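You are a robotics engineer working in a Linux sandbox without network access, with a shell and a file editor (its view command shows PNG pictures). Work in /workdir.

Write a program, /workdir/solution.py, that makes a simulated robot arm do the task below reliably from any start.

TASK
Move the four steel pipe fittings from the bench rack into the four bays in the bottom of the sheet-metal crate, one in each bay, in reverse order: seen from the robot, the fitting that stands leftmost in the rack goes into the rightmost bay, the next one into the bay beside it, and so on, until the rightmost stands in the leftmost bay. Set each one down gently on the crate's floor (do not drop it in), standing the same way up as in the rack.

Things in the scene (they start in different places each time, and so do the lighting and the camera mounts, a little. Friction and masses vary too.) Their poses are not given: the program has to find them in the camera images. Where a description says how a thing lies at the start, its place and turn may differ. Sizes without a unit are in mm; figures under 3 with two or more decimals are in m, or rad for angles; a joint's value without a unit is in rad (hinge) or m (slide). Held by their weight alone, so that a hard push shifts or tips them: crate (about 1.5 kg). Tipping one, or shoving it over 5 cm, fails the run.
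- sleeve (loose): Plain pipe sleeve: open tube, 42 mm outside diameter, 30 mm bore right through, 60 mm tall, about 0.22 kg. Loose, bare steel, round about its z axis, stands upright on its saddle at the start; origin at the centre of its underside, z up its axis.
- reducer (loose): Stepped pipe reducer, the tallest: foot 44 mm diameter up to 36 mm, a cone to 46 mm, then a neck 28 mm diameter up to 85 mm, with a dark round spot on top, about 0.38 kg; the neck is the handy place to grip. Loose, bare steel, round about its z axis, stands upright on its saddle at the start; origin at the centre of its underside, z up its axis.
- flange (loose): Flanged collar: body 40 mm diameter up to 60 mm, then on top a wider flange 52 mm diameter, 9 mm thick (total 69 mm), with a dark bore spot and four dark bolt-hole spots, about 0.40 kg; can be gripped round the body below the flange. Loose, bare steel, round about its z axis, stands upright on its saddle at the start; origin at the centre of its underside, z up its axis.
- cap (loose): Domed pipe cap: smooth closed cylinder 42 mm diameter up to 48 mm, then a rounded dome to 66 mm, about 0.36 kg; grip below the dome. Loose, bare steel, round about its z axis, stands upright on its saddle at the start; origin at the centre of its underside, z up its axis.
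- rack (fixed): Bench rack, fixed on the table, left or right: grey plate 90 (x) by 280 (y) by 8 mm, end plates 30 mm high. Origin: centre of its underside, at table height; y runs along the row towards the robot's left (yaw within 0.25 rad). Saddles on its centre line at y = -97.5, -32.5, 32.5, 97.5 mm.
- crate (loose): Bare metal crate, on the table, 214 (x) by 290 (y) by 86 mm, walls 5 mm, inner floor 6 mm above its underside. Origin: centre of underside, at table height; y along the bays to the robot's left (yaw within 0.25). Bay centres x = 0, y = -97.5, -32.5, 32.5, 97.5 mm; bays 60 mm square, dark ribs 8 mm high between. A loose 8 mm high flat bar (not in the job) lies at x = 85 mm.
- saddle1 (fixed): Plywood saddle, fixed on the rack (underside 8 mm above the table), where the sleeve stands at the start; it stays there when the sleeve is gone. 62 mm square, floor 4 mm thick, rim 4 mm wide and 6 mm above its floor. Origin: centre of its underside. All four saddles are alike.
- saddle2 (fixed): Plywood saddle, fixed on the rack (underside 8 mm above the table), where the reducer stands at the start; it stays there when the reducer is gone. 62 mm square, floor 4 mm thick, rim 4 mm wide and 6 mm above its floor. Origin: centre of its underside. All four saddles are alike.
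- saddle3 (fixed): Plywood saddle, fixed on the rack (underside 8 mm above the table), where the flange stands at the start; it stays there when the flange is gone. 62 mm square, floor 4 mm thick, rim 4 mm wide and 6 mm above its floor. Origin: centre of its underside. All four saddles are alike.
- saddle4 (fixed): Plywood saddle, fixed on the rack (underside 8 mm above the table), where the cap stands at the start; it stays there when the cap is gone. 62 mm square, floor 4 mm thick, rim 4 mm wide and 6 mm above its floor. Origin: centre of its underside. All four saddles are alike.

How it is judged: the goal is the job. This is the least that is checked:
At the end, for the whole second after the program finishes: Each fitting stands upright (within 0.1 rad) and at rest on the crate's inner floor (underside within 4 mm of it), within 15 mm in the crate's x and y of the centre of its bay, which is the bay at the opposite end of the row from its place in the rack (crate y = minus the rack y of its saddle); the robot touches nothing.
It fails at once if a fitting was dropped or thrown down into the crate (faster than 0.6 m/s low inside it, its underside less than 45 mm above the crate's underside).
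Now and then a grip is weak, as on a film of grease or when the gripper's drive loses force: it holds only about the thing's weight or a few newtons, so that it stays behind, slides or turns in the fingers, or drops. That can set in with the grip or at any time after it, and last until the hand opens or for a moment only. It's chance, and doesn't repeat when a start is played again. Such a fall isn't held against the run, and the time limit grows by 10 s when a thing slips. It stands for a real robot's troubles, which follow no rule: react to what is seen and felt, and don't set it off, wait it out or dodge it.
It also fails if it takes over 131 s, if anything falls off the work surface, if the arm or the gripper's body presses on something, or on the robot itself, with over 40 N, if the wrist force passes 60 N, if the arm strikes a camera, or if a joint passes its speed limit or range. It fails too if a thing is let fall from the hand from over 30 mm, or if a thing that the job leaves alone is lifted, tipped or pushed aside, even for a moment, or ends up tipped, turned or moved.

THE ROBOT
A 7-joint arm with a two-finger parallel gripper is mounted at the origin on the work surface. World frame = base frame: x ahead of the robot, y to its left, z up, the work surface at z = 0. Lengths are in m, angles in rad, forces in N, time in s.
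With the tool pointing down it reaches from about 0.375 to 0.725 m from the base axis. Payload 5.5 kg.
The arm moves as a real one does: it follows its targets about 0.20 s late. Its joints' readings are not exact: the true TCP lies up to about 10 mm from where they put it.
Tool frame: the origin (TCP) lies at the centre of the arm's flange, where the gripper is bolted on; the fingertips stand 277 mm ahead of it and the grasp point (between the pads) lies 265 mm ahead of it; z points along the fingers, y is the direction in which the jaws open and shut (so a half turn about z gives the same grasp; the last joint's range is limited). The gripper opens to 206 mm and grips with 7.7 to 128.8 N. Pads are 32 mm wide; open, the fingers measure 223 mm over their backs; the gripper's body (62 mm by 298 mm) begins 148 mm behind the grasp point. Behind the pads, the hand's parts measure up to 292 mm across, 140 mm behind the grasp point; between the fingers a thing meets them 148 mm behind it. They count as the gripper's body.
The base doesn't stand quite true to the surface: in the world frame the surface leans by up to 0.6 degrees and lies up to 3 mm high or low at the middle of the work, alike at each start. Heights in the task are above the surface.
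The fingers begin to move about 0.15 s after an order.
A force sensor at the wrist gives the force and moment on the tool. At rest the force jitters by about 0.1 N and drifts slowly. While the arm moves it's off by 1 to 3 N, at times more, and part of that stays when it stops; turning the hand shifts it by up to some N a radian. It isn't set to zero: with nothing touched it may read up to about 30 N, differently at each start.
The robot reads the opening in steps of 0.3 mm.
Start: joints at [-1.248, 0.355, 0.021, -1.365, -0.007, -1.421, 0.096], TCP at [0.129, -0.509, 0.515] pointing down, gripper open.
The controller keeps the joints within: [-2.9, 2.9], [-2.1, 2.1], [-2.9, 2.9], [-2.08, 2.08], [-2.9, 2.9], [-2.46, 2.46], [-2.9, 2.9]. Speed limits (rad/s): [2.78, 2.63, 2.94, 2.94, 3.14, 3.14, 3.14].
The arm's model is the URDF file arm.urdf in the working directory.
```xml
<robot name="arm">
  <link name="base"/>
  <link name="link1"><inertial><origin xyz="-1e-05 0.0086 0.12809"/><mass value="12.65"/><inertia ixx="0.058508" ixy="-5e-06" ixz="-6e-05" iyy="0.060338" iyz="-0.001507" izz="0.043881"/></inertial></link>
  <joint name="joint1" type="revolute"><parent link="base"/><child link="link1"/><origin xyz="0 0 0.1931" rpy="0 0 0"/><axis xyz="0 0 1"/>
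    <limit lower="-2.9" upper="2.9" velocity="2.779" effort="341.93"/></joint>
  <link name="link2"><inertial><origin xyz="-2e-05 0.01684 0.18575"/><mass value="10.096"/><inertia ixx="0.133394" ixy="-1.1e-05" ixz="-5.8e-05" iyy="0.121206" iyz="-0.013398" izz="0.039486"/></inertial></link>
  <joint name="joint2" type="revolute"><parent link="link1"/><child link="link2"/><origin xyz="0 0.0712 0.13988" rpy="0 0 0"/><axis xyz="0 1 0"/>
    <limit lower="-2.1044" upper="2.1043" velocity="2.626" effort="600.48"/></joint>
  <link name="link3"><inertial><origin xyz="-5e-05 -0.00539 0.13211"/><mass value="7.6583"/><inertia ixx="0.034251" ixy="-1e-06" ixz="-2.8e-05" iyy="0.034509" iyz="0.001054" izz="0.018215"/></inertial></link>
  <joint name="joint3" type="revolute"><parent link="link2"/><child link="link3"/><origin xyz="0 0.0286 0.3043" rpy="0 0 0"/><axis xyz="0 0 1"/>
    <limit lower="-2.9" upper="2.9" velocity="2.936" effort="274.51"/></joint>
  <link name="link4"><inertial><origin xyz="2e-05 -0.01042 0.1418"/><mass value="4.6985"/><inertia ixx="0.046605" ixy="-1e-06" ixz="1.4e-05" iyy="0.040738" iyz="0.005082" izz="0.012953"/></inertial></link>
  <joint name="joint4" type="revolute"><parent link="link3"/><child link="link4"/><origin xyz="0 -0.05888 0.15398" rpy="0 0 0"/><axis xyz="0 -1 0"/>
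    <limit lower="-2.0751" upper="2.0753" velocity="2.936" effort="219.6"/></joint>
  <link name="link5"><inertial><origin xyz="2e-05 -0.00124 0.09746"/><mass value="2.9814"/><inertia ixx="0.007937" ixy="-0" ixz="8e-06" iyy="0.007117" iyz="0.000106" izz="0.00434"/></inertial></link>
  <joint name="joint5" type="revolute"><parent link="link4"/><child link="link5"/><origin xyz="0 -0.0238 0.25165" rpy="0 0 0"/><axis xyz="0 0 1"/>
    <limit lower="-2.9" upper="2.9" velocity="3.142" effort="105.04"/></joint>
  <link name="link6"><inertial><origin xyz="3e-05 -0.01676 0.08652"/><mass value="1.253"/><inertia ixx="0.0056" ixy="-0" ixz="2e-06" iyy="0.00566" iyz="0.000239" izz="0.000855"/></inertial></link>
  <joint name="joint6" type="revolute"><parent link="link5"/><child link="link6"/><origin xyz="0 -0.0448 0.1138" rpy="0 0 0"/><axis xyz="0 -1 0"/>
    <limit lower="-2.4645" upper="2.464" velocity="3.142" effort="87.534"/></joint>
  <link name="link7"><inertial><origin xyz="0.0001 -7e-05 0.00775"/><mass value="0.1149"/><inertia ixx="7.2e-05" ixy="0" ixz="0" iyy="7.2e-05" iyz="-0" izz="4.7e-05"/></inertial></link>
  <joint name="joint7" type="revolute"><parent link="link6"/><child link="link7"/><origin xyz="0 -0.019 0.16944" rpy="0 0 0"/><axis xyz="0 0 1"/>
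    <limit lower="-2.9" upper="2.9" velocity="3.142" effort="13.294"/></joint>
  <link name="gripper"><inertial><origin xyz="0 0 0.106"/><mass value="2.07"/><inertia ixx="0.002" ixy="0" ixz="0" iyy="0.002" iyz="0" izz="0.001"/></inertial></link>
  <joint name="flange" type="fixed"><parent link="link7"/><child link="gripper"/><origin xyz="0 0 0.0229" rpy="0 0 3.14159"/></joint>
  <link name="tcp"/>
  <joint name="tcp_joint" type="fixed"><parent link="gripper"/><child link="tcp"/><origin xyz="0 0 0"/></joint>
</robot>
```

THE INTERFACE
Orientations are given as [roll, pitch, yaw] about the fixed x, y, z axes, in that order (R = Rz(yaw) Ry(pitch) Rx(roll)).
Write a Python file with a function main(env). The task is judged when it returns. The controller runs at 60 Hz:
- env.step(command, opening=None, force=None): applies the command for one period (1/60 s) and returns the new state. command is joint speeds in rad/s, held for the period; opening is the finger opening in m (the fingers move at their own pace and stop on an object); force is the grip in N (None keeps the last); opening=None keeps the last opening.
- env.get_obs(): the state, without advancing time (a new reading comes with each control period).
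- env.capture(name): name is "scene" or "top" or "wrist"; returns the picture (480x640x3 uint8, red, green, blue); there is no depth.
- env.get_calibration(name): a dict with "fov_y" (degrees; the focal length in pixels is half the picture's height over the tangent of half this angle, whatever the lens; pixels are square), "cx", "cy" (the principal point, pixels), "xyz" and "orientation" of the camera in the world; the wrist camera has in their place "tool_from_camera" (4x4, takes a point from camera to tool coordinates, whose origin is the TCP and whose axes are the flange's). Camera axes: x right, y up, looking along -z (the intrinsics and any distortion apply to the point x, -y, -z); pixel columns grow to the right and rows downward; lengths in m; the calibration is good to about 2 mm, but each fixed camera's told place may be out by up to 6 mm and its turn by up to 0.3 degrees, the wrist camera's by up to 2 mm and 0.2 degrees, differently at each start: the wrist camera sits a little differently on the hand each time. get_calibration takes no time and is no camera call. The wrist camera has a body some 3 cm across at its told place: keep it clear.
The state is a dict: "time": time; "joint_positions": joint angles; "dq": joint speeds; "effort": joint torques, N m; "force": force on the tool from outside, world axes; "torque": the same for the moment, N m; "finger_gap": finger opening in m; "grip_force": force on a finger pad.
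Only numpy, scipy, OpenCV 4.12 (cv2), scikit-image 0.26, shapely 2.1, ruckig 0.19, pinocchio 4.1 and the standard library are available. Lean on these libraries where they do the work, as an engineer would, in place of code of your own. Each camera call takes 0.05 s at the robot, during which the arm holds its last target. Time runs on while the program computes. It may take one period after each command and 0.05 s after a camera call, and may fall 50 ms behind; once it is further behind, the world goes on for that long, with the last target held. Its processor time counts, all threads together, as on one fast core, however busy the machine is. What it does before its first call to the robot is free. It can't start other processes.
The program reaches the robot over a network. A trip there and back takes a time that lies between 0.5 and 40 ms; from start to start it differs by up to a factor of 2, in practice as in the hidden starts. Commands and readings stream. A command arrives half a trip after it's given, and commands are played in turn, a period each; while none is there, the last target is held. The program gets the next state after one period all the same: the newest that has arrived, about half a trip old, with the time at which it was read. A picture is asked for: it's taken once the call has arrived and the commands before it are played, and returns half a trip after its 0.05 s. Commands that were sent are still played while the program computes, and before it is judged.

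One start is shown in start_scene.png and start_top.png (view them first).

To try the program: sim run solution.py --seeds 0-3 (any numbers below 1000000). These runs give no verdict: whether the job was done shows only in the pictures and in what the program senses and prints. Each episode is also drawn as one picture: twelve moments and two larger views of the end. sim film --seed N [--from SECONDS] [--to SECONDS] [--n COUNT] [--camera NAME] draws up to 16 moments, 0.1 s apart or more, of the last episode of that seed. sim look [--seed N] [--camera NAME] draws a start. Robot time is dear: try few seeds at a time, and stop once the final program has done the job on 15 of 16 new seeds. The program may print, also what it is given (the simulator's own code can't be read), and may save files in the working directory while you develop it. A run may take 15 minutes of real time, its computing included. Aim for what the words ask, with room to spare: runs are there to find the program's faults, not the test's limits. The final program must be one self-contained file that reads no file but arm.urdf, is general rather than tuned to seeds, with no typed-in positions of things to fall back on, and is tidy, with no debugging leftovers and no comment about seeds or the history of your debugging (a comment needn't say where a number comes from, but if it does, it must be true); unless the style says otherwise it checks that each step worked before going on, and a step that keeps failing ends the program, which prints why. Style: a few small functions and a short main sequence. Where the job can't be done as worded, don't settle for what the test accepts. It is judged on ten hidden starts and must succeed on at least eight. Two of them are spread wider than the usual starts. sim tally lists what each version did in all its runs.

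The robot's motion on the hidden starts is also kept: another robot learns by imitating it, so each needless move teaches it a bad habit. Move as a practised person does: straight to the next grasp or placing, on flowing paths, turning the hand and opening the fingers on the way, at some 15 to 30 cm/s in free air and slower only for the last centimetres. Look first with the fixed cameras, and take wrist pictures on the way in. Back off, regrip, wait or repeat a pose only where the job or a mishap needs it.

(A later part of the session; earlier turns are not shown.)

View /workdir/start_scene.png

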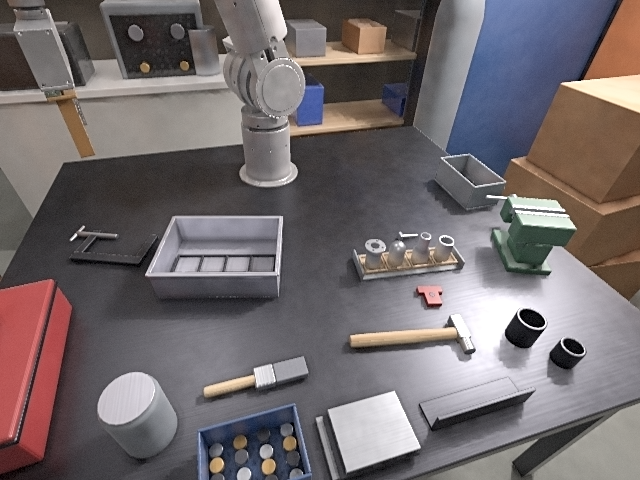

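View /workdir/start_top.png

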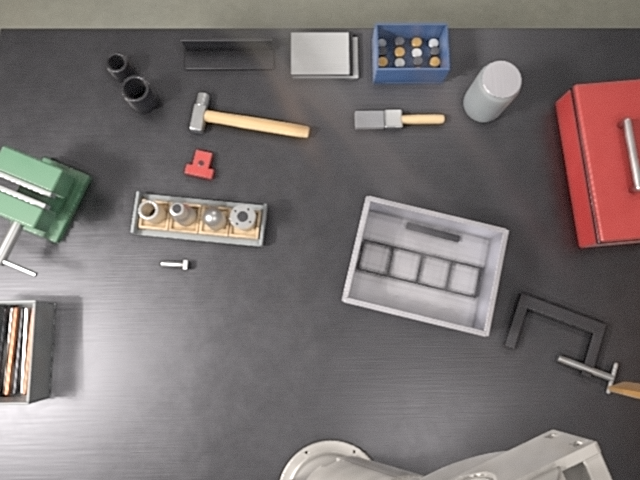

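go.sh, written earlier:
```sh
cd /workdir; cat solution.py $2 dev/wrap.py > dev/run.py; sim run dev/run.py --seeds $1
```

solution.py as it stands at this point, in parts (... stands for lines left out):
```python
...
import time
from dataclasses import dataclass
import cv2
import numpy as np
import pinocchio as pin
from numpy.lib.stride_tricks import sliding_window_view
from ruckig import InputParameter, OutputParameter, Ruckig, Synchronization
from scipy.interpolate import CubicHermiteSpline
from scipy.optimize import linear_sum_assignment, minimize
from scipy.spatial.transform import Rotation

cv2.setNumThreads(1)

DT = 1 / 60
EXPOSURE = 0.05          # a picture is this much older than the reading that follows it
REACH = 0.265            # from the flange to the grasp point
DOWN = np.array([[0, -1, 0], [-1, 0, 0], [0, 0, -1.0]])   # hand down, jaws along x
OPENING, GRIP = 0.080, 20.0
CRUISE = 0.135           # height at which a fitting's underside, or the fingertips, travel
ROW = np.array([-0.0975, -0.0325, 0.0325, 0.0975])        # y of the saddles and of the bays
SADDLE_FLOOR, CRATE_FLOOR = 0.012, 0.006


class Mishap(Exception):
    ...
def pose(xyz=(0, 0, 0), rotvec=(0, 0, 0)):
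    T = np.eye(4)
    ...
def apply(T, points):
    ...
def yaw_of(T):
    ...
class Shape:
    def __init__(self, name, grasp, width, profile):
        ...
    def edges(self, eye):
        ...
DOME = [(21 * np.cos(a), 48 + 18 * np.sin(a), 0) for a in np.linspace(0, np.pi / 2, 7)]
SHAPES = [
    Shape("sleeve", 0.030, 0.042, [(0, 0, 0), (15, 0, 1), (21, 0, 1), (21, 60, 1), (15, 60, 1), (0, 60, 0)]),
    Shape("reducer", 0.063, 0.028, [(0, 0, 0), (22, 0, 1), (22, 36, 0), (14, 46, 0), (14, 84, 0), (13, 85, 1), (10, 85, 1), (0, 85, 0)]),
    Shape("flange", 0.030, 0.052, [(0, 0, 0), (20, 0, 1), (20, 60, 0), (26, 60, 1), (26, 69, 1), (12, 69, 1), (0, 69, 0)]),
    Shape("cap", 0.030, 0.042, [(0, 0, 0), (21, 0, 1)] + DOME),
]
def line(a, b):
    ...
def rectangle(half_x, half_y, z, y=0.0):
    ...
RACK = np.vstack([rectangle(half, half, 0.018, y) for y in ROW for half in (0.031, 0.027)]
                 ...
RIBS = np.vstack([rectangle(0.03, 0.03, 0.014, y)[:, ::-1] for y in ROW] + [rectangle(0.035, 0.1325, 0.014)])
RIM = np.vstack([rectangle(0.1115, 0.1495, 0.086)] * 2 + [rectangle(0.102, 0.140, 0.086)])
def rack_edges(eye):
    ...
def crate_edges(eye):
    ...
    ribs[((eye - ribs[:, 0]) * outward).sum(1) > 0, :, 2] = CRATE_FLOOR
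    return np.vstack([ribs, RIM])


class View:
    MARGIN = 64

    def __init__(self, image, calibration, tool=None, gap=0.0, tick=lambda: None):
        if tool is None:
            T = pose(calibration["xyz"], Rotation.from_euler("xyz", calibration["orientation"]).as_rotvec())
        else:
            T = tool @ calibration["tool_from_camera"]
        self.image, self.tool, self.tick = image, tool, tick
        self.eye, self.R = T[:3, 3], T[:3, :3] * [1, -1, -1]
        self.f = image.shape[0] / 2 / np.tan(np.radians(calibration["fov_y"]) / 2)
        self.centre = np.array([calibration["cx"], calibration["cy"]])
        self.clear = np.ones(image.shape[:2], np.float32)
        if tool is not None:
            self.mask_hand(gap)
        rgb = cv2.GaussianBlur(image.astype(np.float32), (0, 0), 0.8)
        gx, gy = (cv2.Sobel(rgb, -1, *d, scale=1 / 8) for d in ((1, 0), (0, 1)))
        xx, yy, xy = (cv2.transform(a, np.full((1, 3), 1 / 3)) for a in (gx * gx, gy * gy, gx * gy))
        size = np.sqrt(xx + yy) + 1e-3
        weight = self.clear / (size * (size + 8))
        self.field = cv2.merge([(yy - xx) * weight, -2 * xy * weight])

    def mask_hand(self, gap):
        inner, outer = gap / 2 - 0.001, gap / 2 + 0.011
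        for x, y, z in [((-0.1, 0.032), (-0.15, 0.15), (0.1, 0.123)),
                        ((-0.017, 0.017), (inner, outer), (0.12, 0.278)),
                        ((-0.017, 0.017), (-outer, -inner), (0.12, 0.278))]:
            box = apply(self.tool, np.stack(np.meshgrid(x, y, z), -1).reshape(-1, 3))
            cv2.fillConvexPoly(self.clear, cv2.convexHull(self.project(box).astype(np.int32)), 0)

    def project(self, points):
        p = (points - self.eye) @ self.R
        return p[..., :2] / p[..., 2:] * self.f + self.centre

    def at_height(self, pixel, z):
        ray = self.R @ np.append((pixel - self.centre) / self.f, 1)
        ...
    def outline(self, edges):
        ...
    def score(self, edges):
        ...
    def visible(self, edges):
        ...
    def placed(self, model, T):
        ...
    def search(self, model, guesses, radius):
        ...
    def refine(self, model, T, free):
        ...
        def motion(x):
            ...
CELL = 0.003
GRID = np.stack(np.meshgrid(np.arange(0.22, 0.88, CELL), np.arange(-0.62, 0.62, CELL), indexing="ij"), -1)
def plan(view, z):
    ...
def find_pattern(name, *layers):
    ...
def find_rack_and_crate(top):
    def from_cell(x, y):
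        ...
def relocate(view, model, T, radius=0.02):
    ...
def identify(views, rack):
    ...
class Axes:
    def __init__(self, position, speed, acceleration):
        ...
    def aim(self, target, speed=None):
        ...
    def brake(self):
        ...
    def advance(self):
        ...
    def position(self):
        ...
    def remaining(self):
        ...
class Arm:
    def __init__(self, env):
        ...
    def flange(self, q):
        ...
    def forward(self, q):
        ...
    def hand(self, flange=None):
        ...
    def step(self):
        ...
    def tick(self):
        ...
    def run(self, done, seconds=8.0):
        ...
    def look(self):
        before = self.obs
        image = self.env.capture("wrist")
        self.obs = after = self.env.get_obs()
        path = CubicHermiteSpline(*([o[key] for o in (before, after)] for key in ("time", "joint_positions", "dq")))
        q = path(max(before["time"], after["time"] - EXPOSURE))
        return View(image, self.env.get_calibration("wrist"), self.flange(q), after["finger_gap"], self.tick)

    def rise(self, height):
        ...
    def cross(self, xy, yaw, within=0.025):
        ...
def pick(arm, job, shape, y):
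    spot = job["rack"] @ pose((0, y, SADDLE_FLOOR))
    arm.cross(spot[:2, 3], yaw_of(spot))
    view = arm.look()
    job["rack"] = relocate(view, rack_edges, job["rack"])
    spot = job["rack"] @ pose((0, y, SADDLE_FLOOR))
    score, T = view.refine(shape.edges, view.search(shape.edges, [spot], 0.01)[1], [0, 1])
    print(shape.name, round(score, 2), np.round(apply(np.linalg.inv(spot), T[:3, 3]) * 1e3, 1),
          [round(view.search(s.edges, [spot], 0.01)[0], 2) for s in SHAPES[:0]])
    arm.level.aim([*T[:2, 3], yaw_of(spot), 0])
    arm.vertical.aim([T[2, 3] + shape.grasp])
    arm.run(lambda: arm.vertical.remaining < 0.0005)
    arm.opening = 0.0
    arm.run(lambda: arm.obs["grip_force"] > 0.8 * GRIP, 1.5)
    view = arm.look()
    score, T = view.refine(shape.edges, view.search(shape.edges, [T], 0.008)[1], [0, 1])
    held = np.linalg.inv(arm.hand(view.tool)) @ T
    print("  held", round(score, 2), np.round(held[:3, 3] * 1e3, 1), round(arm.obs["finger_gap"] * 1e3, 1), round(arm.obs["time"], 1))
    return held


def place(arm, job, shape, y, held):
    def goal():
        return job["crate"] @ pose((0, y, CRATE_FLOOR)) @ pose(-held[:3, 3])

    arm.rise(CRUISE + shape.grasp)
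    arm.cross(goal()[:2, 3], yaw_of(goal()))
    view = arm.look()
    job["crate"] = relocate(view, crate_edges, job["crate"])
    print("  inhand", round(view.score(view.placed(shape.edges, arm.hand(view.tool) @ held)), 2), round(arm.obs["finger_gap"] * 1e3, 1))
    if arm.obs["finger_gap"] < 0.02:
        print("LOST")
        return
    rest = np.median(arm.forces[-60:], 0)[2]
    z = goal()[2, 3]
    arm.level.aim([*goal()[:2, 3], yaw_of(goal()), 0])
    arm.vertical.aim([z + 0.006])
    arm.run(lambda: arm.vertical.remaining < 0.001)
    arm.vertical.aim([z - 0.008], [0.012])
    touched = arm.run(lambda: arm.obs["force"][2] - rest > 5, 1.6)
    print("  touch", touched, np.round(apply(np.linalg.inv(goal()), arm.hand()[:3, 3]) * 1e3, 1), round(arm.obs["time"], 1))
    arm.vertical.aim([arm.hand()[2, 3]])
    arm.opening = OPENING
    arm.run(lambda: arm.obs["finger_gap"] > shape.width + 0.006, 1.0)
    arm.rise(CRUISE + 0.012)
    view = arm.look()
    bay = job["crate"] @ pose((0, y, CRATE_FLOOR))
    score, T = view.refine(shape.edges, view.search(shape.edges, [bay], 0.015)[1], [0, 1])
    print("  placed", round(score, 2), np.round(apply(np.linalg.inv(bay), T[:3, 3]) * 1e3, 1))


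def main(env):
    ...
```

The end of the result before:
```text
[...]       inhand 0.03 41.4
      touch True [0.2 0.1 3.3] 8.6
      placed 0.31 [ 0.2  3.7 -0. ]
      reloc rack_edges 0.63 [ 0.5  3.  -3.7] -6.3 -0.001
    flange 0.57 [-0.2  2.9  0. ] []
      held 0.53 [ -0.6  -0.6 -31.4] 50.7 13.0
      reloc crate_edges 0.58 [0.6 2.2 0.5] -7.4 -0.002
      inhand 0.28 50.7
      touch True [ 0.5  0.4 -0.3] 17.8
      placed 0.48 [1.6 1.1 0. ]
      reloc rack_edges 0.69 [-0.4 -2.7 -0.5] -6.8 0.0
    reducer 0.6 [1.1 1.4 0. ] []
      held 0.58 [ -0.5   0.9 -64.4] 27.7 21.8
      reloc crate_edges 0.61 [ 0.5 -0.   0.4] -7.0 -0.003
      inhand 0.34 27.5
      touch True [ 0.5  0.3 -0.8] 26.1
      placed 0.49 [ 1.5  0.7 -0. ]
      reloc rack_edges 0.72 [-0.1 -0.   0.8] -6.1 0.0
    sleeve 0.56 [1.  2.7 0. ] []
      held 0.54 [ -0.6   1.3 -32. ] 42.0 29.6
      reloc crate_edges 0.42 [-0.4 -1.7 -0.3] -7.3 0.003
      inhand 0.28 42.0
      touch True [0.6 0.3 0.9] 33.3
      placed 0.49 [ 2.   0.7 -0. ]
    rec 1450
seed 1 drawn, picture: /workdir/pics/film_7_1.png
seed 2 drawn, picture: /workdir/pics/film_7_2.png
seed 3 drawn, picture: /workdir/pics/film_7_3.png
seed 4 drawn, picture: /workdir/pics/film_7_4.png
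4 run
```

```bash
cd /workdir; sim film --seed 2 --from 22.6 --to 26 --n 16 --camera wrist; sim film --seed 2 --from 22.6 --to 26 --n 16 --camera scene
```

```text
picture: /workdir/pics/part_0_2.png
picture: /workdir/pics/part_1_2.png
```

View /workdir/pics/part_0_2.png

View /workdir/pics/part_1_2.png

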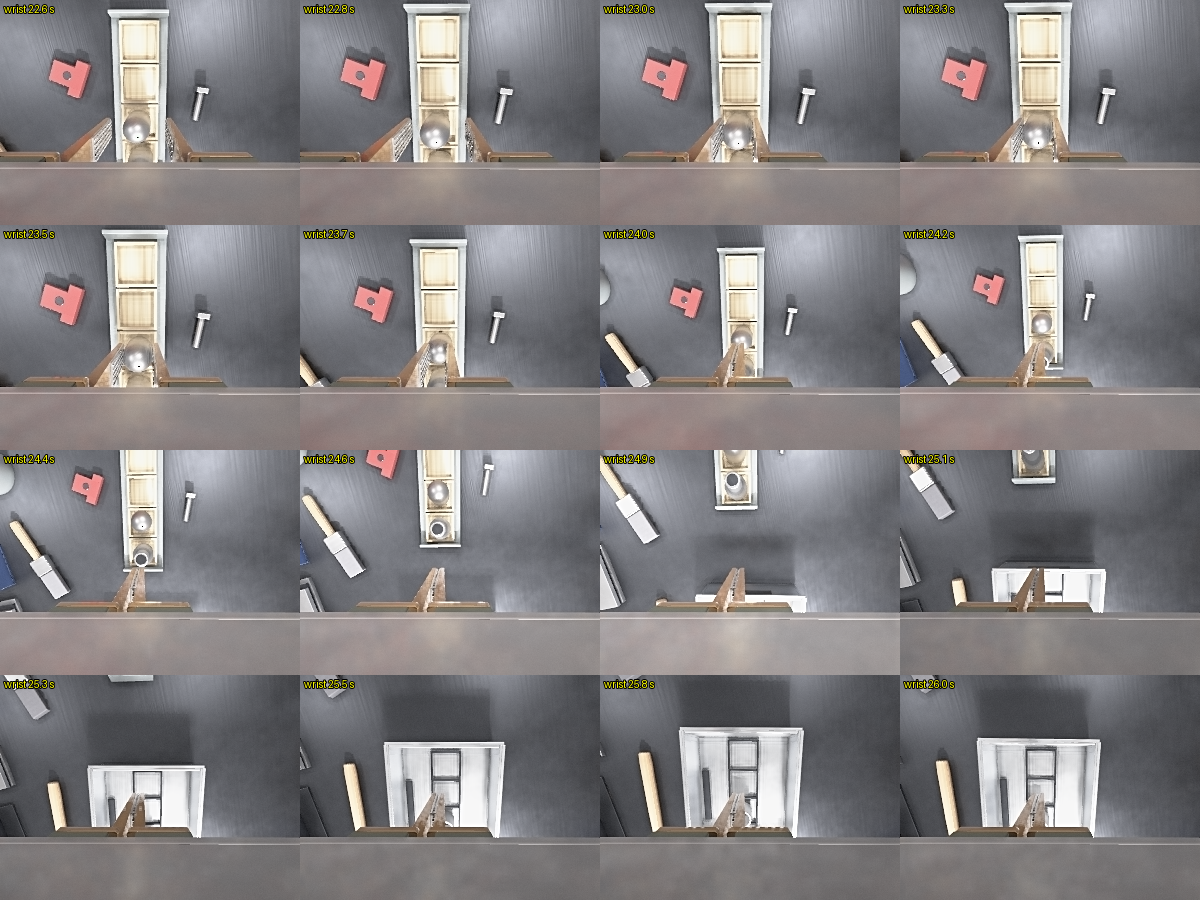

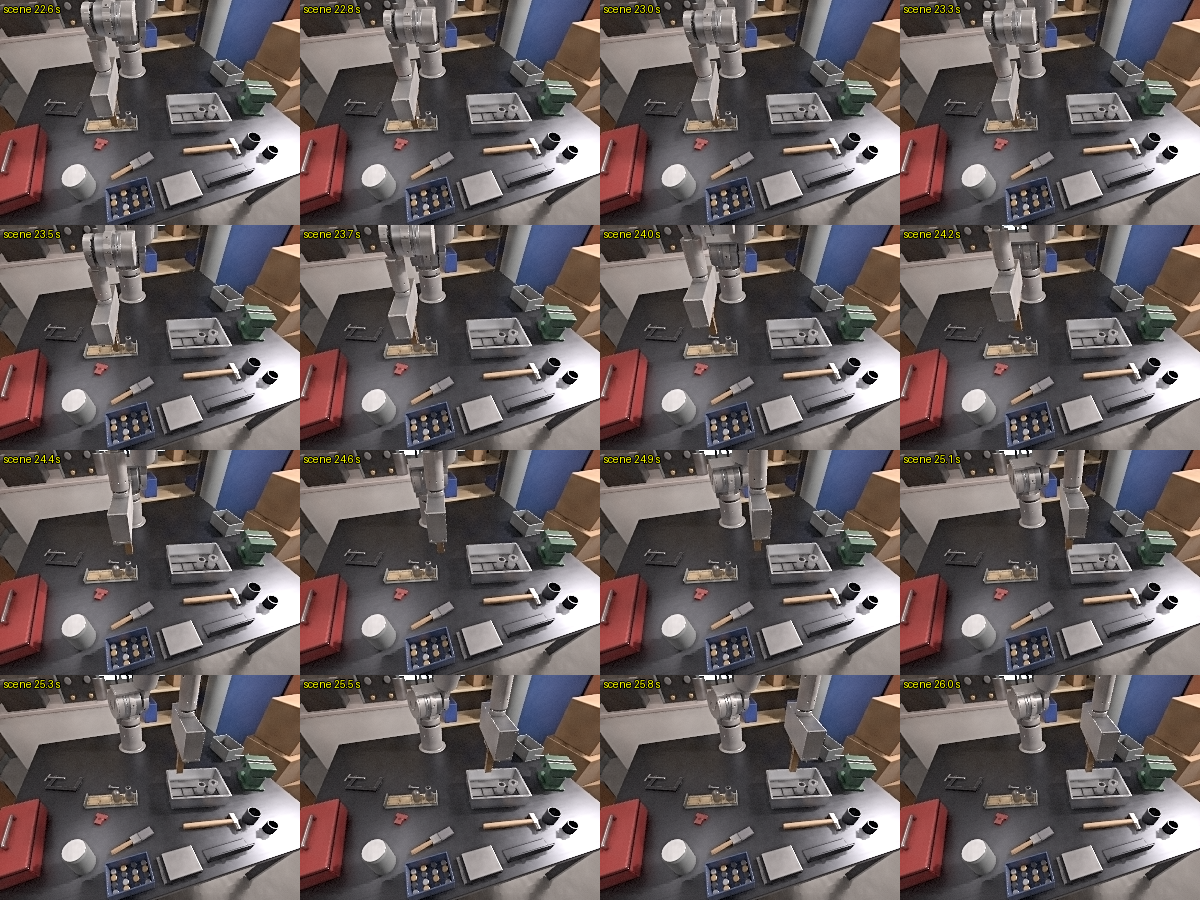

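```bash
cd /workdir; cat > dev/lib.py <<'E'
import sys;sys.path.insert(0,'/workdir')
from solution import *
import solution as S
import pickle,glob,time
def load(key):
    rec=pickle.load(open(f'/workdir/data/r{key}.pkl','rb'))
    class E:
        def get_obs(s):return s.o
        def capture(s,n):s.o=s.p['after'];return s.p['im']
        def get_calibration(s,n):return s.p['cal']
    e=E();e.o=rec['steps'][0][0];a=Arm(e);a.tick=lambda:None;V=[]
    for p in rec['pics']:
        if p['cam']=='wrist':e.p=p;a.obs=p['before'];v=a.look()
        else:v=View(p['im'],p['cal'])
        v.t=p['after']['time'];v.cam=p['cam'];v.gap=p['after']['finger_gap'];V.append(v)
    return rec,a,V
def draw(v,segs=(),k=3,box=None):
    im=cv2.resize((v.image*(.7+.3*v.clear[...,None])).astype(np.uint8)[...,::-1],None,fx=k,fy=k,interpolation=cv2.INTER_CUBIC)
    for seg in segs:
      for u in v.project(seg).mean(1): cv2.circle(im,tuple(np.round((u+.5)*k-.5).astype(int)),1,(0,0,255),-1)
    if box:im=im[box[1]*k:box[3]*k,box[0]*k:box[2]*k]
    im=im.copy();cv2.putText(im,f'{v.t:.1f}',(5,20),0,.6,(0,255,255),2)
    return im
def sheet(ims,n,name='a.png'):
    ims=list(ims)+[ims[0]*0]*(-len(ims)%n)
    cv2.imwrite('/workdir/'+name,np.vstack([np.hstack(ims[i:i+n]) for i in range(0,len(ims),n)]))
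E
cat > dev/t9.py <<'E'
from lib import *
out=[]
for key in(2233,1450):
    rec,a,V=load(key);W=V[2:]
    out+=[draw(v,k=2,box=(230,170,350,345)) for v in W]
sheet(out,8)
rec,a,V=load(2233)
for o,c,op in rec['steps']:
    if 8.4<o['time']<10.6 and round(o['time']*60)%3==0:print(round(o['time'],2),np.round(a.hand(a.flange(o['joint_positions']))[:3,3]*1e3,1),np.round(o['force'],1),round(o['finger_gap']*1e3,1))
E
python3 dev/t9.py
```

View /workdir/a.png

```text
8.45 [ 624.2 -304.7  143.2] [ 3.6 -6.8 -6.5] 50.7
8.5 [ 623.8 -307.   134.2] [ 1.5 -7.9 -7.3] 50.7
8.55 [ 622.7 -308.2  124.4] [ 0.2 -6.5 -7.5] 50.7
8.6 [ 621.6 -308.8  114.3] [-0.3 -5.2 -8.8] 50.7
8.65 [ 620.8 -309.4  104.1] [-0.1 -6.5 -7.8] 50.7
8.7 [ 620.2 -310.1   94.1] [ 1. -7. -9.] 50.7
8.75 [ 619.8 -310.7   84.3] [ 1.6 -7.1 -7.9] 50.7
8.8 [ 619.4 -311.2   74.7] [ 1.5 -7.7 -8.3] 50.7
8.85 [ 619.  -311.6   65.7] [ 1.4 -8.2 -8.3] 50.7
8.9 [ 618.3 -311.8   57.5] [ -0.1  -7.8 -10.6] 50.7
8.95 [ 617.9 -311.8   50.7] [  0.   -6.7 -10.2] 50.7
9.0 [ 617.7 -311.7   45.6] [  0.5  -7.3 -10.2] 50.7
9.05 [ 617.9 -311.7   42.3] [  1.3  -6.9 -10. ] 50.7
9.1 [ 618.4 -311.7   40.8] [ 0.6 -7.2 -9.1] 50.7
9.15 [ 619.3 -311.7   40.5] [ 0.7 -6.7 -7.6] 50.7
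9.2 [ 620.1 -311.6   40.5] [ 1.1 -6.7 -7.4] 50.7
9.25 [ 620.7 -311.4   40.5] [ 1.2 -6.5 -7.5] 50.7
9.3 [ 621.3 -311.2   40.5] [ 1.2 -6.4 -7.4] 50.7
9.35 [ 621.6 -311.    40.3] [ 0.9 -6.9 -7.4] 50.7
9.4 [ 621.7 -310.9   39.9] [ 0.8 -6.6 -7.8] 50.7
9.45 [ 621.6 -310.8   39.5] [ 0.8 -6.5 -7.2] 50.7
9.5 [ 621.3 -310.7   38.8] [ 0.8 -6.7 -7.7] 50.7
9.55 [ 621.1 -310.6   38. ] [ 1.  -6.4 -7.3] 50.7
9.6 [ 620.9 -310.5   37.1] [ 0.7 -6.3 -7.2] 50.7
9.65 [ 620.8 -310.4   36.2] [ 1.  -7.1 -7.6] 50.7
9.7 [ 620.7 -310.4   35.4] [ 1.1 -6.8 -7.3] 50.7
9.75 [ 620.7 -310.4   34.7] [ 0.9 -6.7 -7.2] 50.7
9.8 [ 620.7 -310.4   34. ] [ 0.7 -7.1 -6.9] 50.7
9.85 [ 620.6 -310.4   33.4] [ 0.7 -6.9 -7.3] 50.7
9.9 [ 620.6 -310.5   32.8] [-1.5 -7.7  3.7] 50.7
9.95 [ 620.7 -310.5   32.7] [-3.8 -6.2 16.5] 50.7
10.0 [ 620.9 -310.6   32.7] [-2.9 -5.4 16.2] 50.7
10.05 [ 621.4 -310.8   32.7] [-2.  -5.2 16.2] 50.7
10.1 [ 621.8 -310.9   32.4] [ 2.1 -6.7 -2.4] 54.6
10.15 [ 621.6 -310.8   31.8] [ 1.6 -7.  -2.1] 64.4
10.2 [ 621.2 -310.6   31.4] [ 1.1 -6.7 -2.8] 74.2
10.25 [ 621.2 -310.6   31.3] [ 1.2 -7.  -2.8] 77.9
10.3 [ 621.2 -310.6   31.3] [ 1.1 -7.  -2.9] 79.2
10.35 [ 621.2 -310.6   31.3] [ 1.  -7.  -2.9] 79.7
10.4 [ 620.9 -310.5   31.3] [ 2.  -7.1 -3.1] 80.0
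10.45 [ 619.5 -309.9   31.4] [ 1.3 -6.9 -2.1] 80.0
10.5 [ 617.6 -309.1   31.9] [ 1.3 -6.8 -4.9] 80.0
10.55 [ 616.3 -308.6   34.3] [ 0.4 -7.5 -6. ] 80.0
```

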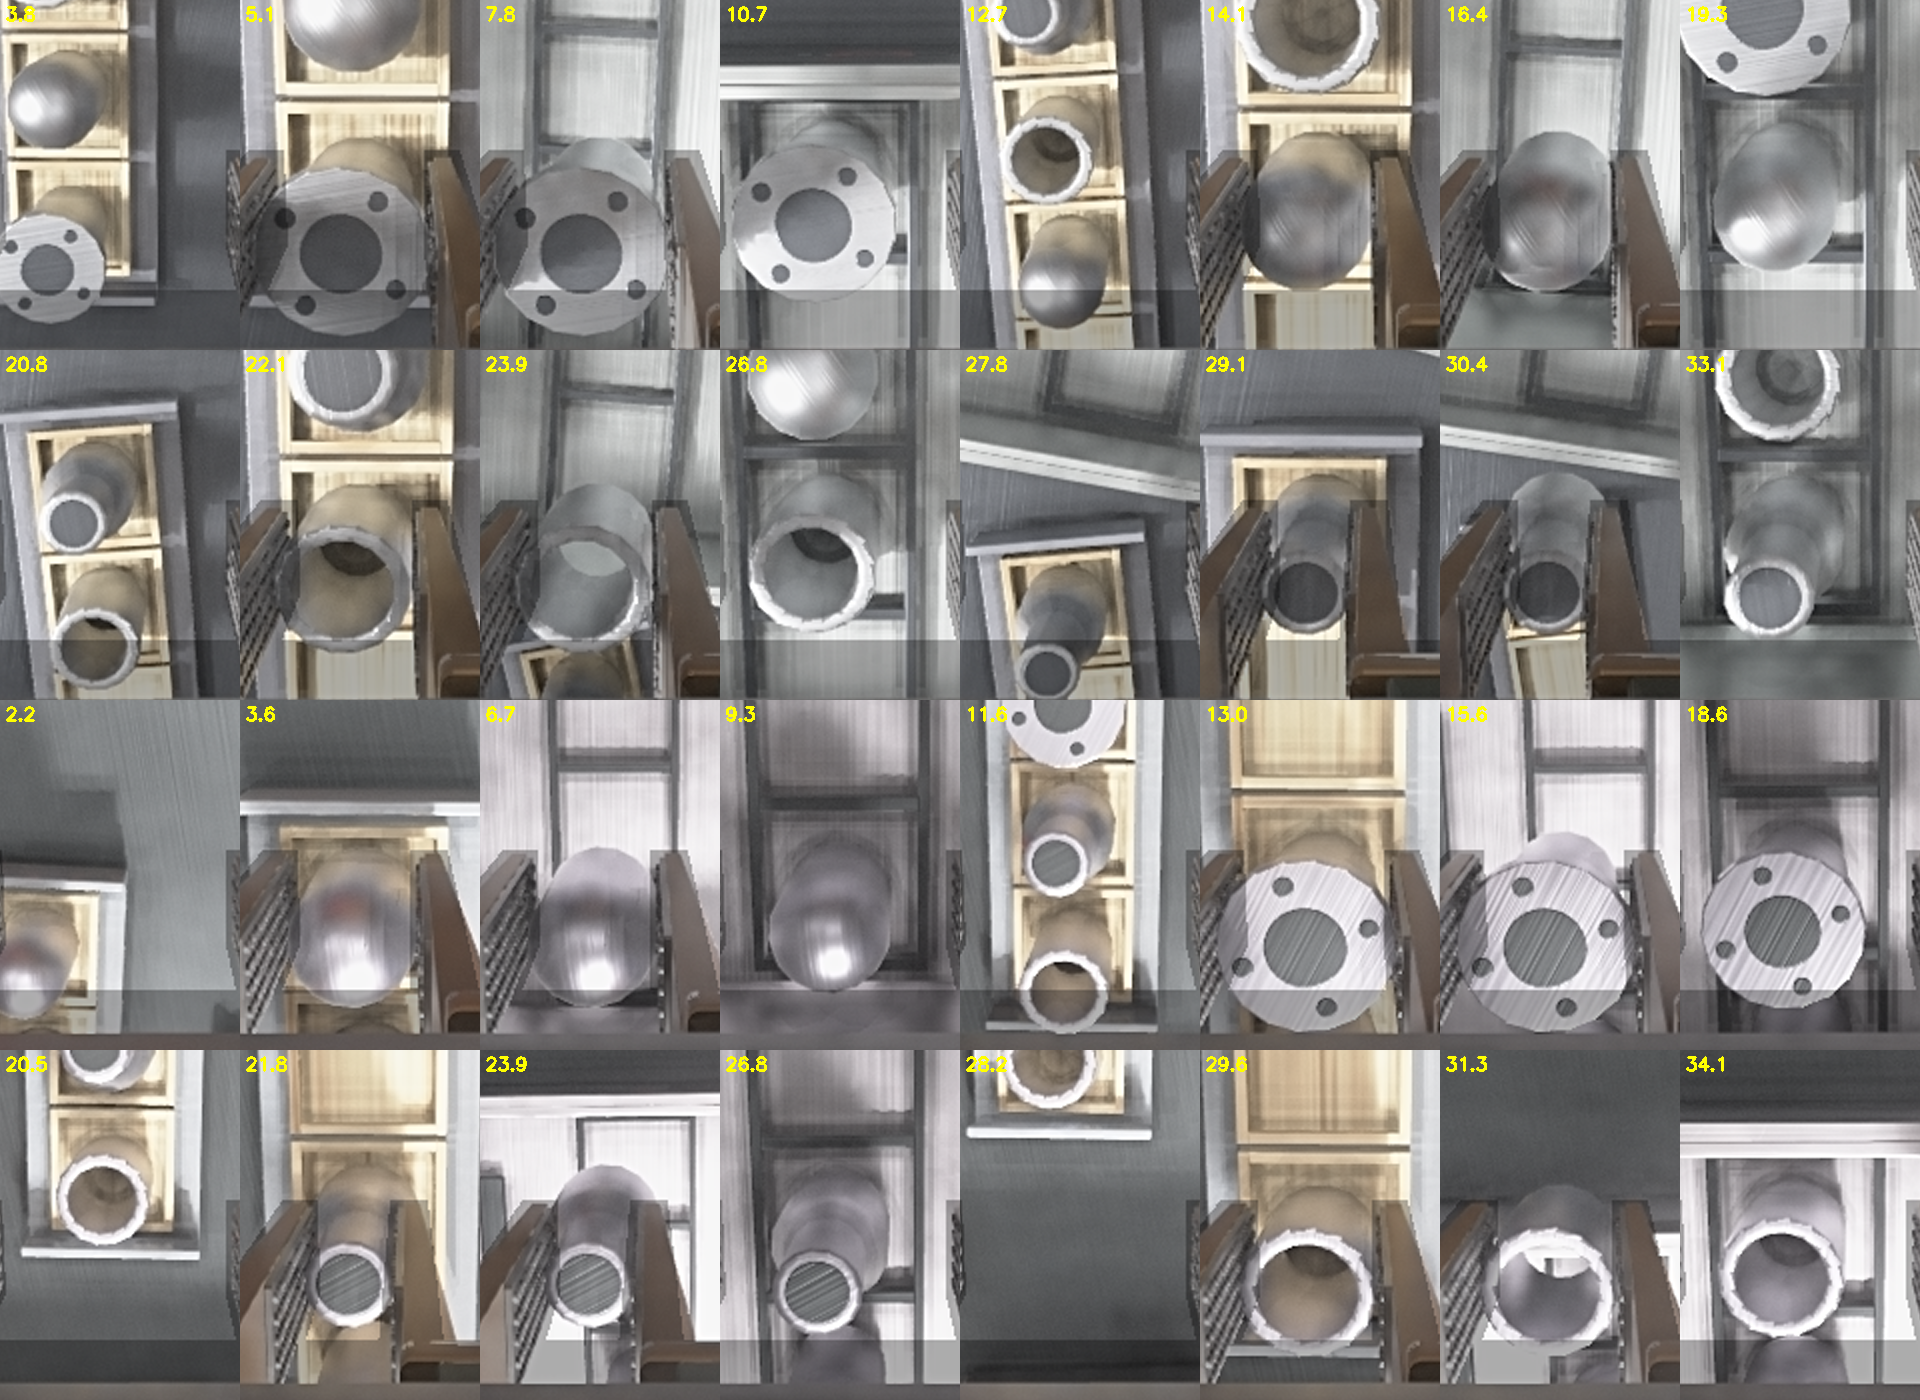

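```bash
cd /workdir; python3 - <<'E'
s=open('solution.py').read()
a=s.index("    def mask_hand");b=s.index("    def project")
s=s[:a]+s[b:]
s=s.replace("            self.mask_hand(gap)\n","""            body = apply(tool, [(0.032, y, 0.118) for y in (-0.1, 0.1)])
            self.clear[int(self.project(body)[:, 1].min()) - 2:] = 0
""").replace("tool=None, gap=0.0,","tool=None,").replace(' after["finger_gap"], self.tick',' self.tick')
s=s.replace("OPENING, GRIP = 0.080","OPENING, GRIP = 0.086")
s=s.replace("""    arm.cross(spot[:2, 3], yaw_of(spot))
""","""    arm.cross(spot[:2, 3], yaw_of(spot), 0.035)
    arm.vertical.aim([0.11], [0.08])
    arm.run(lambda: arm.level.remaining < 0.003)
""")
s=s.replace("""    arm.cross(goal()[:2, 3], yaw_of(goal()))
""","""    arm.cross(goal()[:2, 3], yaw_of(goal()), 0.035)
    arm.vertical.aim([0.1 + shape.grasp], [0.08])
    arm.run(lambda: arm.level.remaining < 0.003)
""")
s=s.replace("""    score, T = view.refine(shape.edges, view.search(shape.edges, [spot], 0.01)[1], [0, 1])
""","""    sc = [view.search(s.edges, [spot], 0.006)[0] for s in SHAPES]
    print(np.round(sc, 2))
    score, T = view.refine(shape.edges, view.search(shape.edges, [spot], 0.006)[1], [0, 1])
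""")
s=s.replace("""        print("LOST")
        return
""","""        print("LOST")
        arm.opening = OPENING
        arm.vertical.aim([0.25])
        arm.run(lambda: False, 1.2)
        arm.look()
        arm.cross((0.42, -0.3), 0, 0.1)
        arm.cross((0.129, -0.509), 0.25, 0.001)
        arm.run(lambda: False, 0.3)
        arm.env.capture("top"), arm.env.capture("scene")
        raise Mishap("lost")
""")
open('solution.py','w').write(s)
E
cat > dev/fault.py <<'E'

def FAULT(rec, opening, force):
    st = rec.setdefault('fault', dict(n=0, t=None, prev=1, rng=np.random.default_rng()))
    if 'which' not in st: st['which'] = WHICH; st['delay'] = st['rng'].uniform(*DELAY)
    t = rec['steps'][-1][0]['time'] if rec['steps'] else 0
    if opening == 0 and st['prev'] != 0:
        st['n'] += 1
        if st['n'] == st['which']: st['t'] = t + st['delay']; print('INJECT at', round(st['t'], 2))
    st['prev'] = opening
    if st['t'] and st['t'] < t < st['t'] + .3 and opening == 0:
        st.setdefault('gap', rec['steps'][-1][0]['finger_gap'])
        return st['gap'] + .004, force
    return opening, force
E
(cat dev/fault.py; echo "WHICH=1; DELAY=(1.2,3.0)") > dev/f.py; bash dev/go.sh 5 dev/f.py
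```

```text
seed 5: ran (13.19 s, 0.17 s of it while the program computed)
  peaks (forces smoothed over 0.04 s; joint_speed as a share of its limit): {'wrist_N': 16.67, 'joint_speed': 0.31}
  printed:
      reloc rack_edges 0.44 [-0.7 -1.1 -1. ] -1.0 -0.007
    [[0.65 0.73 1.   0.66]
     [0.72 0.54 0.43 0.88]
     [0.49 0.94 0.46 0.74]
     [1.02 0.69 0.54 0.93]]
    ['flange', 'cap', 'reducer', 'sleeve'] [0.556 0.166] [ 0.463 -0.224]
      reloc rack_edges 0.68 [-4.  -8.7 -6. ] -6.0 -0.02
    [0.48 0.34 0.32 0.46]
    sleeve 0.46 [-0.9  2.1  0. ] []
    INJECT at 6.38
      held 0.36 [ -0.9  -0.7 -31.6] 42.0 5.3
      reloc crate_edges 0.66 [-5.1 -9.2 -3.6] -3.6 0.001
      inhand -0.05 0.5
    LOST
    Traceback (most recent call last):
      File "/workdir/dev/run.py", line 465, in main
        _main(Env())
        ~~~~~^^^^^^^
      File "/workdir/dev/run.py", line 433, in main
        place(arm, job, shapes[k], -ROW[k], held)
        ~~~~~^^^^^^^^^^^^^^^^^^^^^^^^^^^^^^^^^^^^
      File "/workdir/dev/run.py", line 397, in place
        raise Mishap("lost")
    program.Mishap: lost
    
    rec 6292
seed 5 drawn, picture: /workdir/pics/film_8_5.png
1 run
```

```bash
cd /workdir; (cat dev/fault.py; echo "WHICH=2; DELAY=(1.3,3.3)") > dev/f.py; bash dev/go.sh 6-11 dev/f.py | grep -v -e File -e '~~' -e Traceback -e 'place(' -e 'raise ' -e _main | tee dev/log1
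```

```text
seed 6: ran (36.44 s, 0.13 s of it while the program computed)
  peaks (forces smoothed over 0.04 s; joint_speed as a share of its limit): {'wrist_N': 24.29, 'joint_speed': 0.25}
  printed:
      reloc rack_edges 0.46 [-2.   4.1  1. ] 1.0 0.01
    [[1.15 0.6  0.71 0.99]
     [0.32 0.83 0.35 0.55]
     [0.74 0.58 0.46 0.81]
     [0.7  0.7  1.1  0.73]]
    ['sleeve', 'reducer', 'cap', 'flange'] [ 0.604 -0.215] [0.616 0.19 ]
      reloc rack_edges 0.65 [-4.3  2.5 -6.4] -6.4 -0.007
    [0.6  0.38 0.29 0.55]
    sleeve 0.6 [-1.4  2.1  0. ] []
      held 0.46 [ -0.7  -0.5 -31.9] 42.2 3.8
      reloc crate_edges 0.6 [ 1.5 -4.4 -4.6] -4.6 -0.029
      inhand 0.33 42.2
      touch True [ 0.5  0.2 -2.4] 9.2
      placed 0.46 [1.4 0.5 0. ]
      reloc rack_edges 0.71 [-2.8 -3.7  0.9] -5.4 -0.001
    [0.35 0.59 0.4  0.49]
    reducer 0.6 [ 1.6 -0.9 -0. ] []
    INJECT at 15.83
      held 0.42 [ -1.1   2.4 -64.1] 27.7 13.6
      reloc crate_edges 0.66 [0.4 0.5 0.1] -4.5 -0.003
      inhand 0.07 21.1
      touch False [ 0.5  0.2 -6.4] 18.7
      placed 0.22 [  5.4 -14.8   0. ]
      reloc rack_edges 0.7 [-0.5  1.3  1.1] -4.3 -0.001
    [0.33 0.38 0.34 0.38]
    cap 0.34 [ 2.8 -6.   0. ] []
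      held 0.3 [ -0.7   1.8 -31.5] 41.7 22.7
      reloc crate_edges 0.63 [ 0.4  0.1 -0.3] -4.8 -0.002
      inhand 0.16 41.7
      touch True [0.6 0.2 0.2] 26.9
      placed 0.35 [2.1 4.4 0. ]
      reloc rack_edges 0.73 [-0.4 -2.3  0.3] -4.0 -0.0
    [0.28 0.39 0.66 0.38]
    flange 0.67 [0.6 0.1 0. ] []
      held 0.43 [ -0.9   2.5 -31.7] 50.7 30.3
      reloc crate_edges 0.52 [ 1.2 -0.3  0.3] -4.4 -0.006
      inhand 0.36 50.7
      touch True [0.6 0.1 0.4] 33.9
      placed 0.54 [ 1.9  1.  -0. ]
    rec 7543
seed 7: ran (23.65 s, 0.14 s of it while the program computed)
  peaks (forces smoothed over 0.04 s; joint_speed as a share of its limit): {'wrist_N': 22.95, 'joint_speed': 0.31}
  printed:
      reloc rack_edges 0.44 [-2.4 -6.1  1.6] 1.6 0.008
    [[0.63 1.01 0.52 0.83]
     [0.81 0.54 0.47 0.86]
     [1.08 0.58 0.64 0.87]
     [0.67 0.6  1.11 0.64]]
    ['reducer', 'cap', 'sleeve', 'flange'] [0.445 0.274] [ 0.637 -0.152]
      reloc rack_edges 0.64 [-1.4 -8.9 -3.8] -3.8 -0.013
    [0.25 0.28 0.51 0.31]
    flange 0.51 [ 1.3 -0.7  0. ] []
      held 0.45 [ -0.6  -2.1 -31.4] 50.7 5.5
      reloc crate_edges 0.6 [-2.2 -6.1 -5.2] -5.2 -0.028
      inhand 0.39 50.7
      touch True [ 0.5 -0.4 -0.5] 10.7
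      placed 0.44 [ 2.  -0.5  0. ]
      reloc rack_edges 0.66 [-0.1 -0.2  0.6] -3.3 0.0
    [0.46 0.32 0.21 0.51]
    sleeve 0.46 [ 0.9  2.9 -0. ] []
    INJECT at 17.19
      held 0.39 [ -1.6  -1.  -31.5] 41.4 15.3
      reloc crate_edges 0.68 [-0.4 -0.5 -0.7] -5.9 0.003
      inhand -0.04 0.5
    LOST
    program.Mishap: lost
    
    rec 8574
seed 8: ran (21.84 s, 0.12 s of it while the program computed)
  peaks (forces smoothed over 0.04 s; joint_speed as a share of its limit): {'wrist_N': 33.92, 'joint_speed': 0.28}
  printed:
      reloc rack_edges 0.45 [-1.   4.8 -7.1] -7.1 0.001
    [[1.05 0.51 0.61 0.95]
     [0.46 0.77 0.35 0.62]
     [0.61 0.7  1.04 0.65]
     [0.82 0.63 0.56 0.88]]
    ['sleeve', 'reducer', 'flange', 'cap'] [ 0.613 -0.17 ] [0.502 0.163]
      reloc rack_edges 0.61 [-4.4  7.2 -8.3] -8.3 -0.015
    [0.53 0.35 0.27 0.5 ]
    sleeve 0.53 [ 0.3 -1.2  0. ] []
      held 0.42 [  0.9  -0.3 -31.7] 42.2 3.9
      reloc crate_edges 0.53 [ -5.  -11.6  -3.7] -3.7 -0.009
      inhand 0.29 42.2
      touch True [ 0.5  0.2 -3. ] 9.1
      placed 0.5 [ 0.9 -0.4  0. ]
      reloc rack_edges 0.66 [-3.5 -5.9  1.3] -7.1 0.004
    [0.44 0.65 0.45 0.53]
    reducer 0.66 [ 2.5 -1.4 -0. ] []
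    INJECT at 14.34
      held 0.43 [  0.3   4.4 -64.4] 27.7 13.1
      reloc crate_edges 0.55 [ 1.4 13.6  0.5] -3.2 -0.002
      inhand -0.02 0.5
    LOST
    program.Mishap: lost
    
    rec 1920
seed 9: ran (32.66 s, 0.16 s of it while the program computed)
  peaks (forces smoothed over 0.04 s; joint_speed as a share of its limit): {'wrist_N': 55.48, 'joint_speed': 0.26}
  printed:
      reloc rack_edges 0.5 [-0.9 -4.6  5.5] 5.5 -0.003
    [[1.04 0.7  0.76 0.97]
     [0.67 0.66 1.1  0.79]
     [0.82 0.54 0.54 0.94]
     [0.54 1.   0.39 0.74]]
    ['sleeve', 'flange', 'cap', 'reducer'] [0.46  0.148] [ 0.607 -0.149]
      reloc rack_edges 0.59 [-11.5 -12.3  -2.3] -2.3 -0.018
    [0.26 0.52 0.27 0.35]
    reducer 0.51 [ 0.8  1.2 -0. ] []
      held 0.38 [ -1.2  -1.1 -63.5] 27.5 4.9
      reloc crate_edges 0.58 [-11.7  -9.3  -4.7] -4.7 -0.016
      inhand 0.35 27.5
      touch True [ 0.5 -0.4  0. ] 9.6
      placed 0.49 [ 1.1 -1.6  0. ]
      reloc rack_edges 0.62 [-0.6  0.2 -0.1] -2.4 0.0
    [0.24 0.25 0.23 0.3 ]
    cap 0.31 [-0.7 -0.4 -0. ] []
    INJECT at 16.08
      held 0.21 [ -3.1  -5.4 -31.9] 41.7 13.4
      reloc crate_edges 0.58 [-0.2 -0.7 -0.4] -5.1 -0.005
      inhand 0.27 41.7
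      touch True [-2.1 -2.1 28.3] 16.6
      placed 0.47 [ 9.9 -4.4  0. ]
      reloc rack_edges 0.58 [-0.2  0.2  1. ] -1.5 0.002
    [0.24 0.26 0.38 0.31]
    flange 0.39 [-0.9 -1.1 -0. ] []
      held 0.36 [ -0.9  -3.6 -32. ] 50.7 19.9
      reloc crate_edges 0.55 [-0.5 -2.1  0.5] -4.6 0.0
      inhand 0.27 50.7
      touch True [ 0.5 -0.3  1.2] 23.5
      placed 0.51 [ 1.  -0.5 -0. ]
      reloc rack_edges 0.56 [ 0.   2.1 -5.1] -6.6 -0.003
    [0.47 0.35 0.24 0.4 ]
    sleeve 0.45 [ 1.6  0.4 -0. ] []
      held 0.32 [ -1.2  -3.6 -31.7] 41.2 26.7
      reloc crate_edges 0.58 [ 2.5 -5.7 -0.7] -5.3 0.005
      inhand 0.35 40.9
      touch True [ 0.6 -0.2 -1.2] 30.2
      placed 0.59 [ 1.9 -1.   0. ]
    rec 8073
seed 10: ran (23.44 s, 0.09 s of it while the program computed)
  peaks (forces smoothed over 0.04 s; joint_speed as a share of its limit): {'wrist_N': 44.17, 'joint_speed': 0.28}
  printed:
      reloc rack_edges 0.44 [ 1.7  5.9 -5. ] -5.0 -0.005
    [[0.67 0.32 0.39 0.69]
     [0.42 0.64 0.35 0.67]
     [1.05 0.6  0.6  0.88]
     [0.63 0.68 1.04 0.72]]
    ['cap', 'reducer', 'sleeve', 'flange'] [ 0.595 -0.305] [0.484 0.178]
      reloc rack_edges 0.64 [-2.1  4.  -8.8] -8.8 -0.011
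    [0.3  0.38 0.29 0.41]
    cap 0.4 [ 0.4 -3.9  0. ] []
      held 0.3 [ -0.7   0.7 -31.8] 41.4 3.7
      reloc crate_edges 0.61 [-2.   1.1 -4.5] -4.5 -0.021
      inhand 0.21 41.4
      touch True [ 0.7  0.3 -2.8] 9.3
      placed 0.39 [ 2.5  3.2 -0. ]
      reloc rack_edges 0.69 [-0.9 -1.3  1.6] -7.2 -0.004
    [0.37 0.55 0.37 0.47]
    reducer 0.55 [-1.  -1.3 -0. ] []
    INJECT at 15.83
      held 0.43 [  1.2   1.  -64.4] 27.7 14.0
      reloc crate_edges 0.61 [ 1.1 -3.5 -1.7] -6.2 0.001
      inhand -0.03 0.5
    LOST
    program.Mishap: lost
    
    rec 2625
seed 11: ran (13.36 s, 0.12 s of it while the program computed)
  peaks (forces smoothed over 0.04 s; joint_speed as a share of its limit): {'wrist_N': 5.21, 'joint_speed': 0.33}
  printed:
      reloc rack_edges 0.45 [-1.8  3.9  5.5] 5.5 0.012
    [[0.69 0.53 0.42 0.7 ]
     [1.05 0.59 0.65 0.89]
     [0.63 0.69 1.08 0.65]
     [0.42 0.8  0.43 0.68]]
    ['cap', 'sleeve', 'flange', 'reducer'] [ 0.544 -0.215] [0.421 0.184]
      reloc rack_edges 0.54 [ 0.7  3.2 -5.9] -5.9 -0.005
    [0.31 0.31 0.24 0.48]
    cap 0.47 [ 1.8 -4.7  0. ] []
      held 0.33 [ -1.    1.5 -31.9] 41.7 3.5
      reloc crate_edges 0.54 [ 2.5 -5.5 -3.8] -3.8 -0.027
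      inhand -0.02 0.5
    LOST
    program.Mishap: lost
    
    rec 9771
seed 6 drawn, picture: /workdir/pics/film_14_6.png
seed 7 drawn, picture: /workdir/pics/film_14_7.png
seed 8 drawn, picture: /workdir/pics/film_14_8.png
seed 9 drawn, picture: /workdir/pics/film_14_9.png
seed 10 drawn, picture: /workdir/pics/film_14_10.png
seed 11 drawn, picture: /workdir/pics/film_14_11.png
6 run
```

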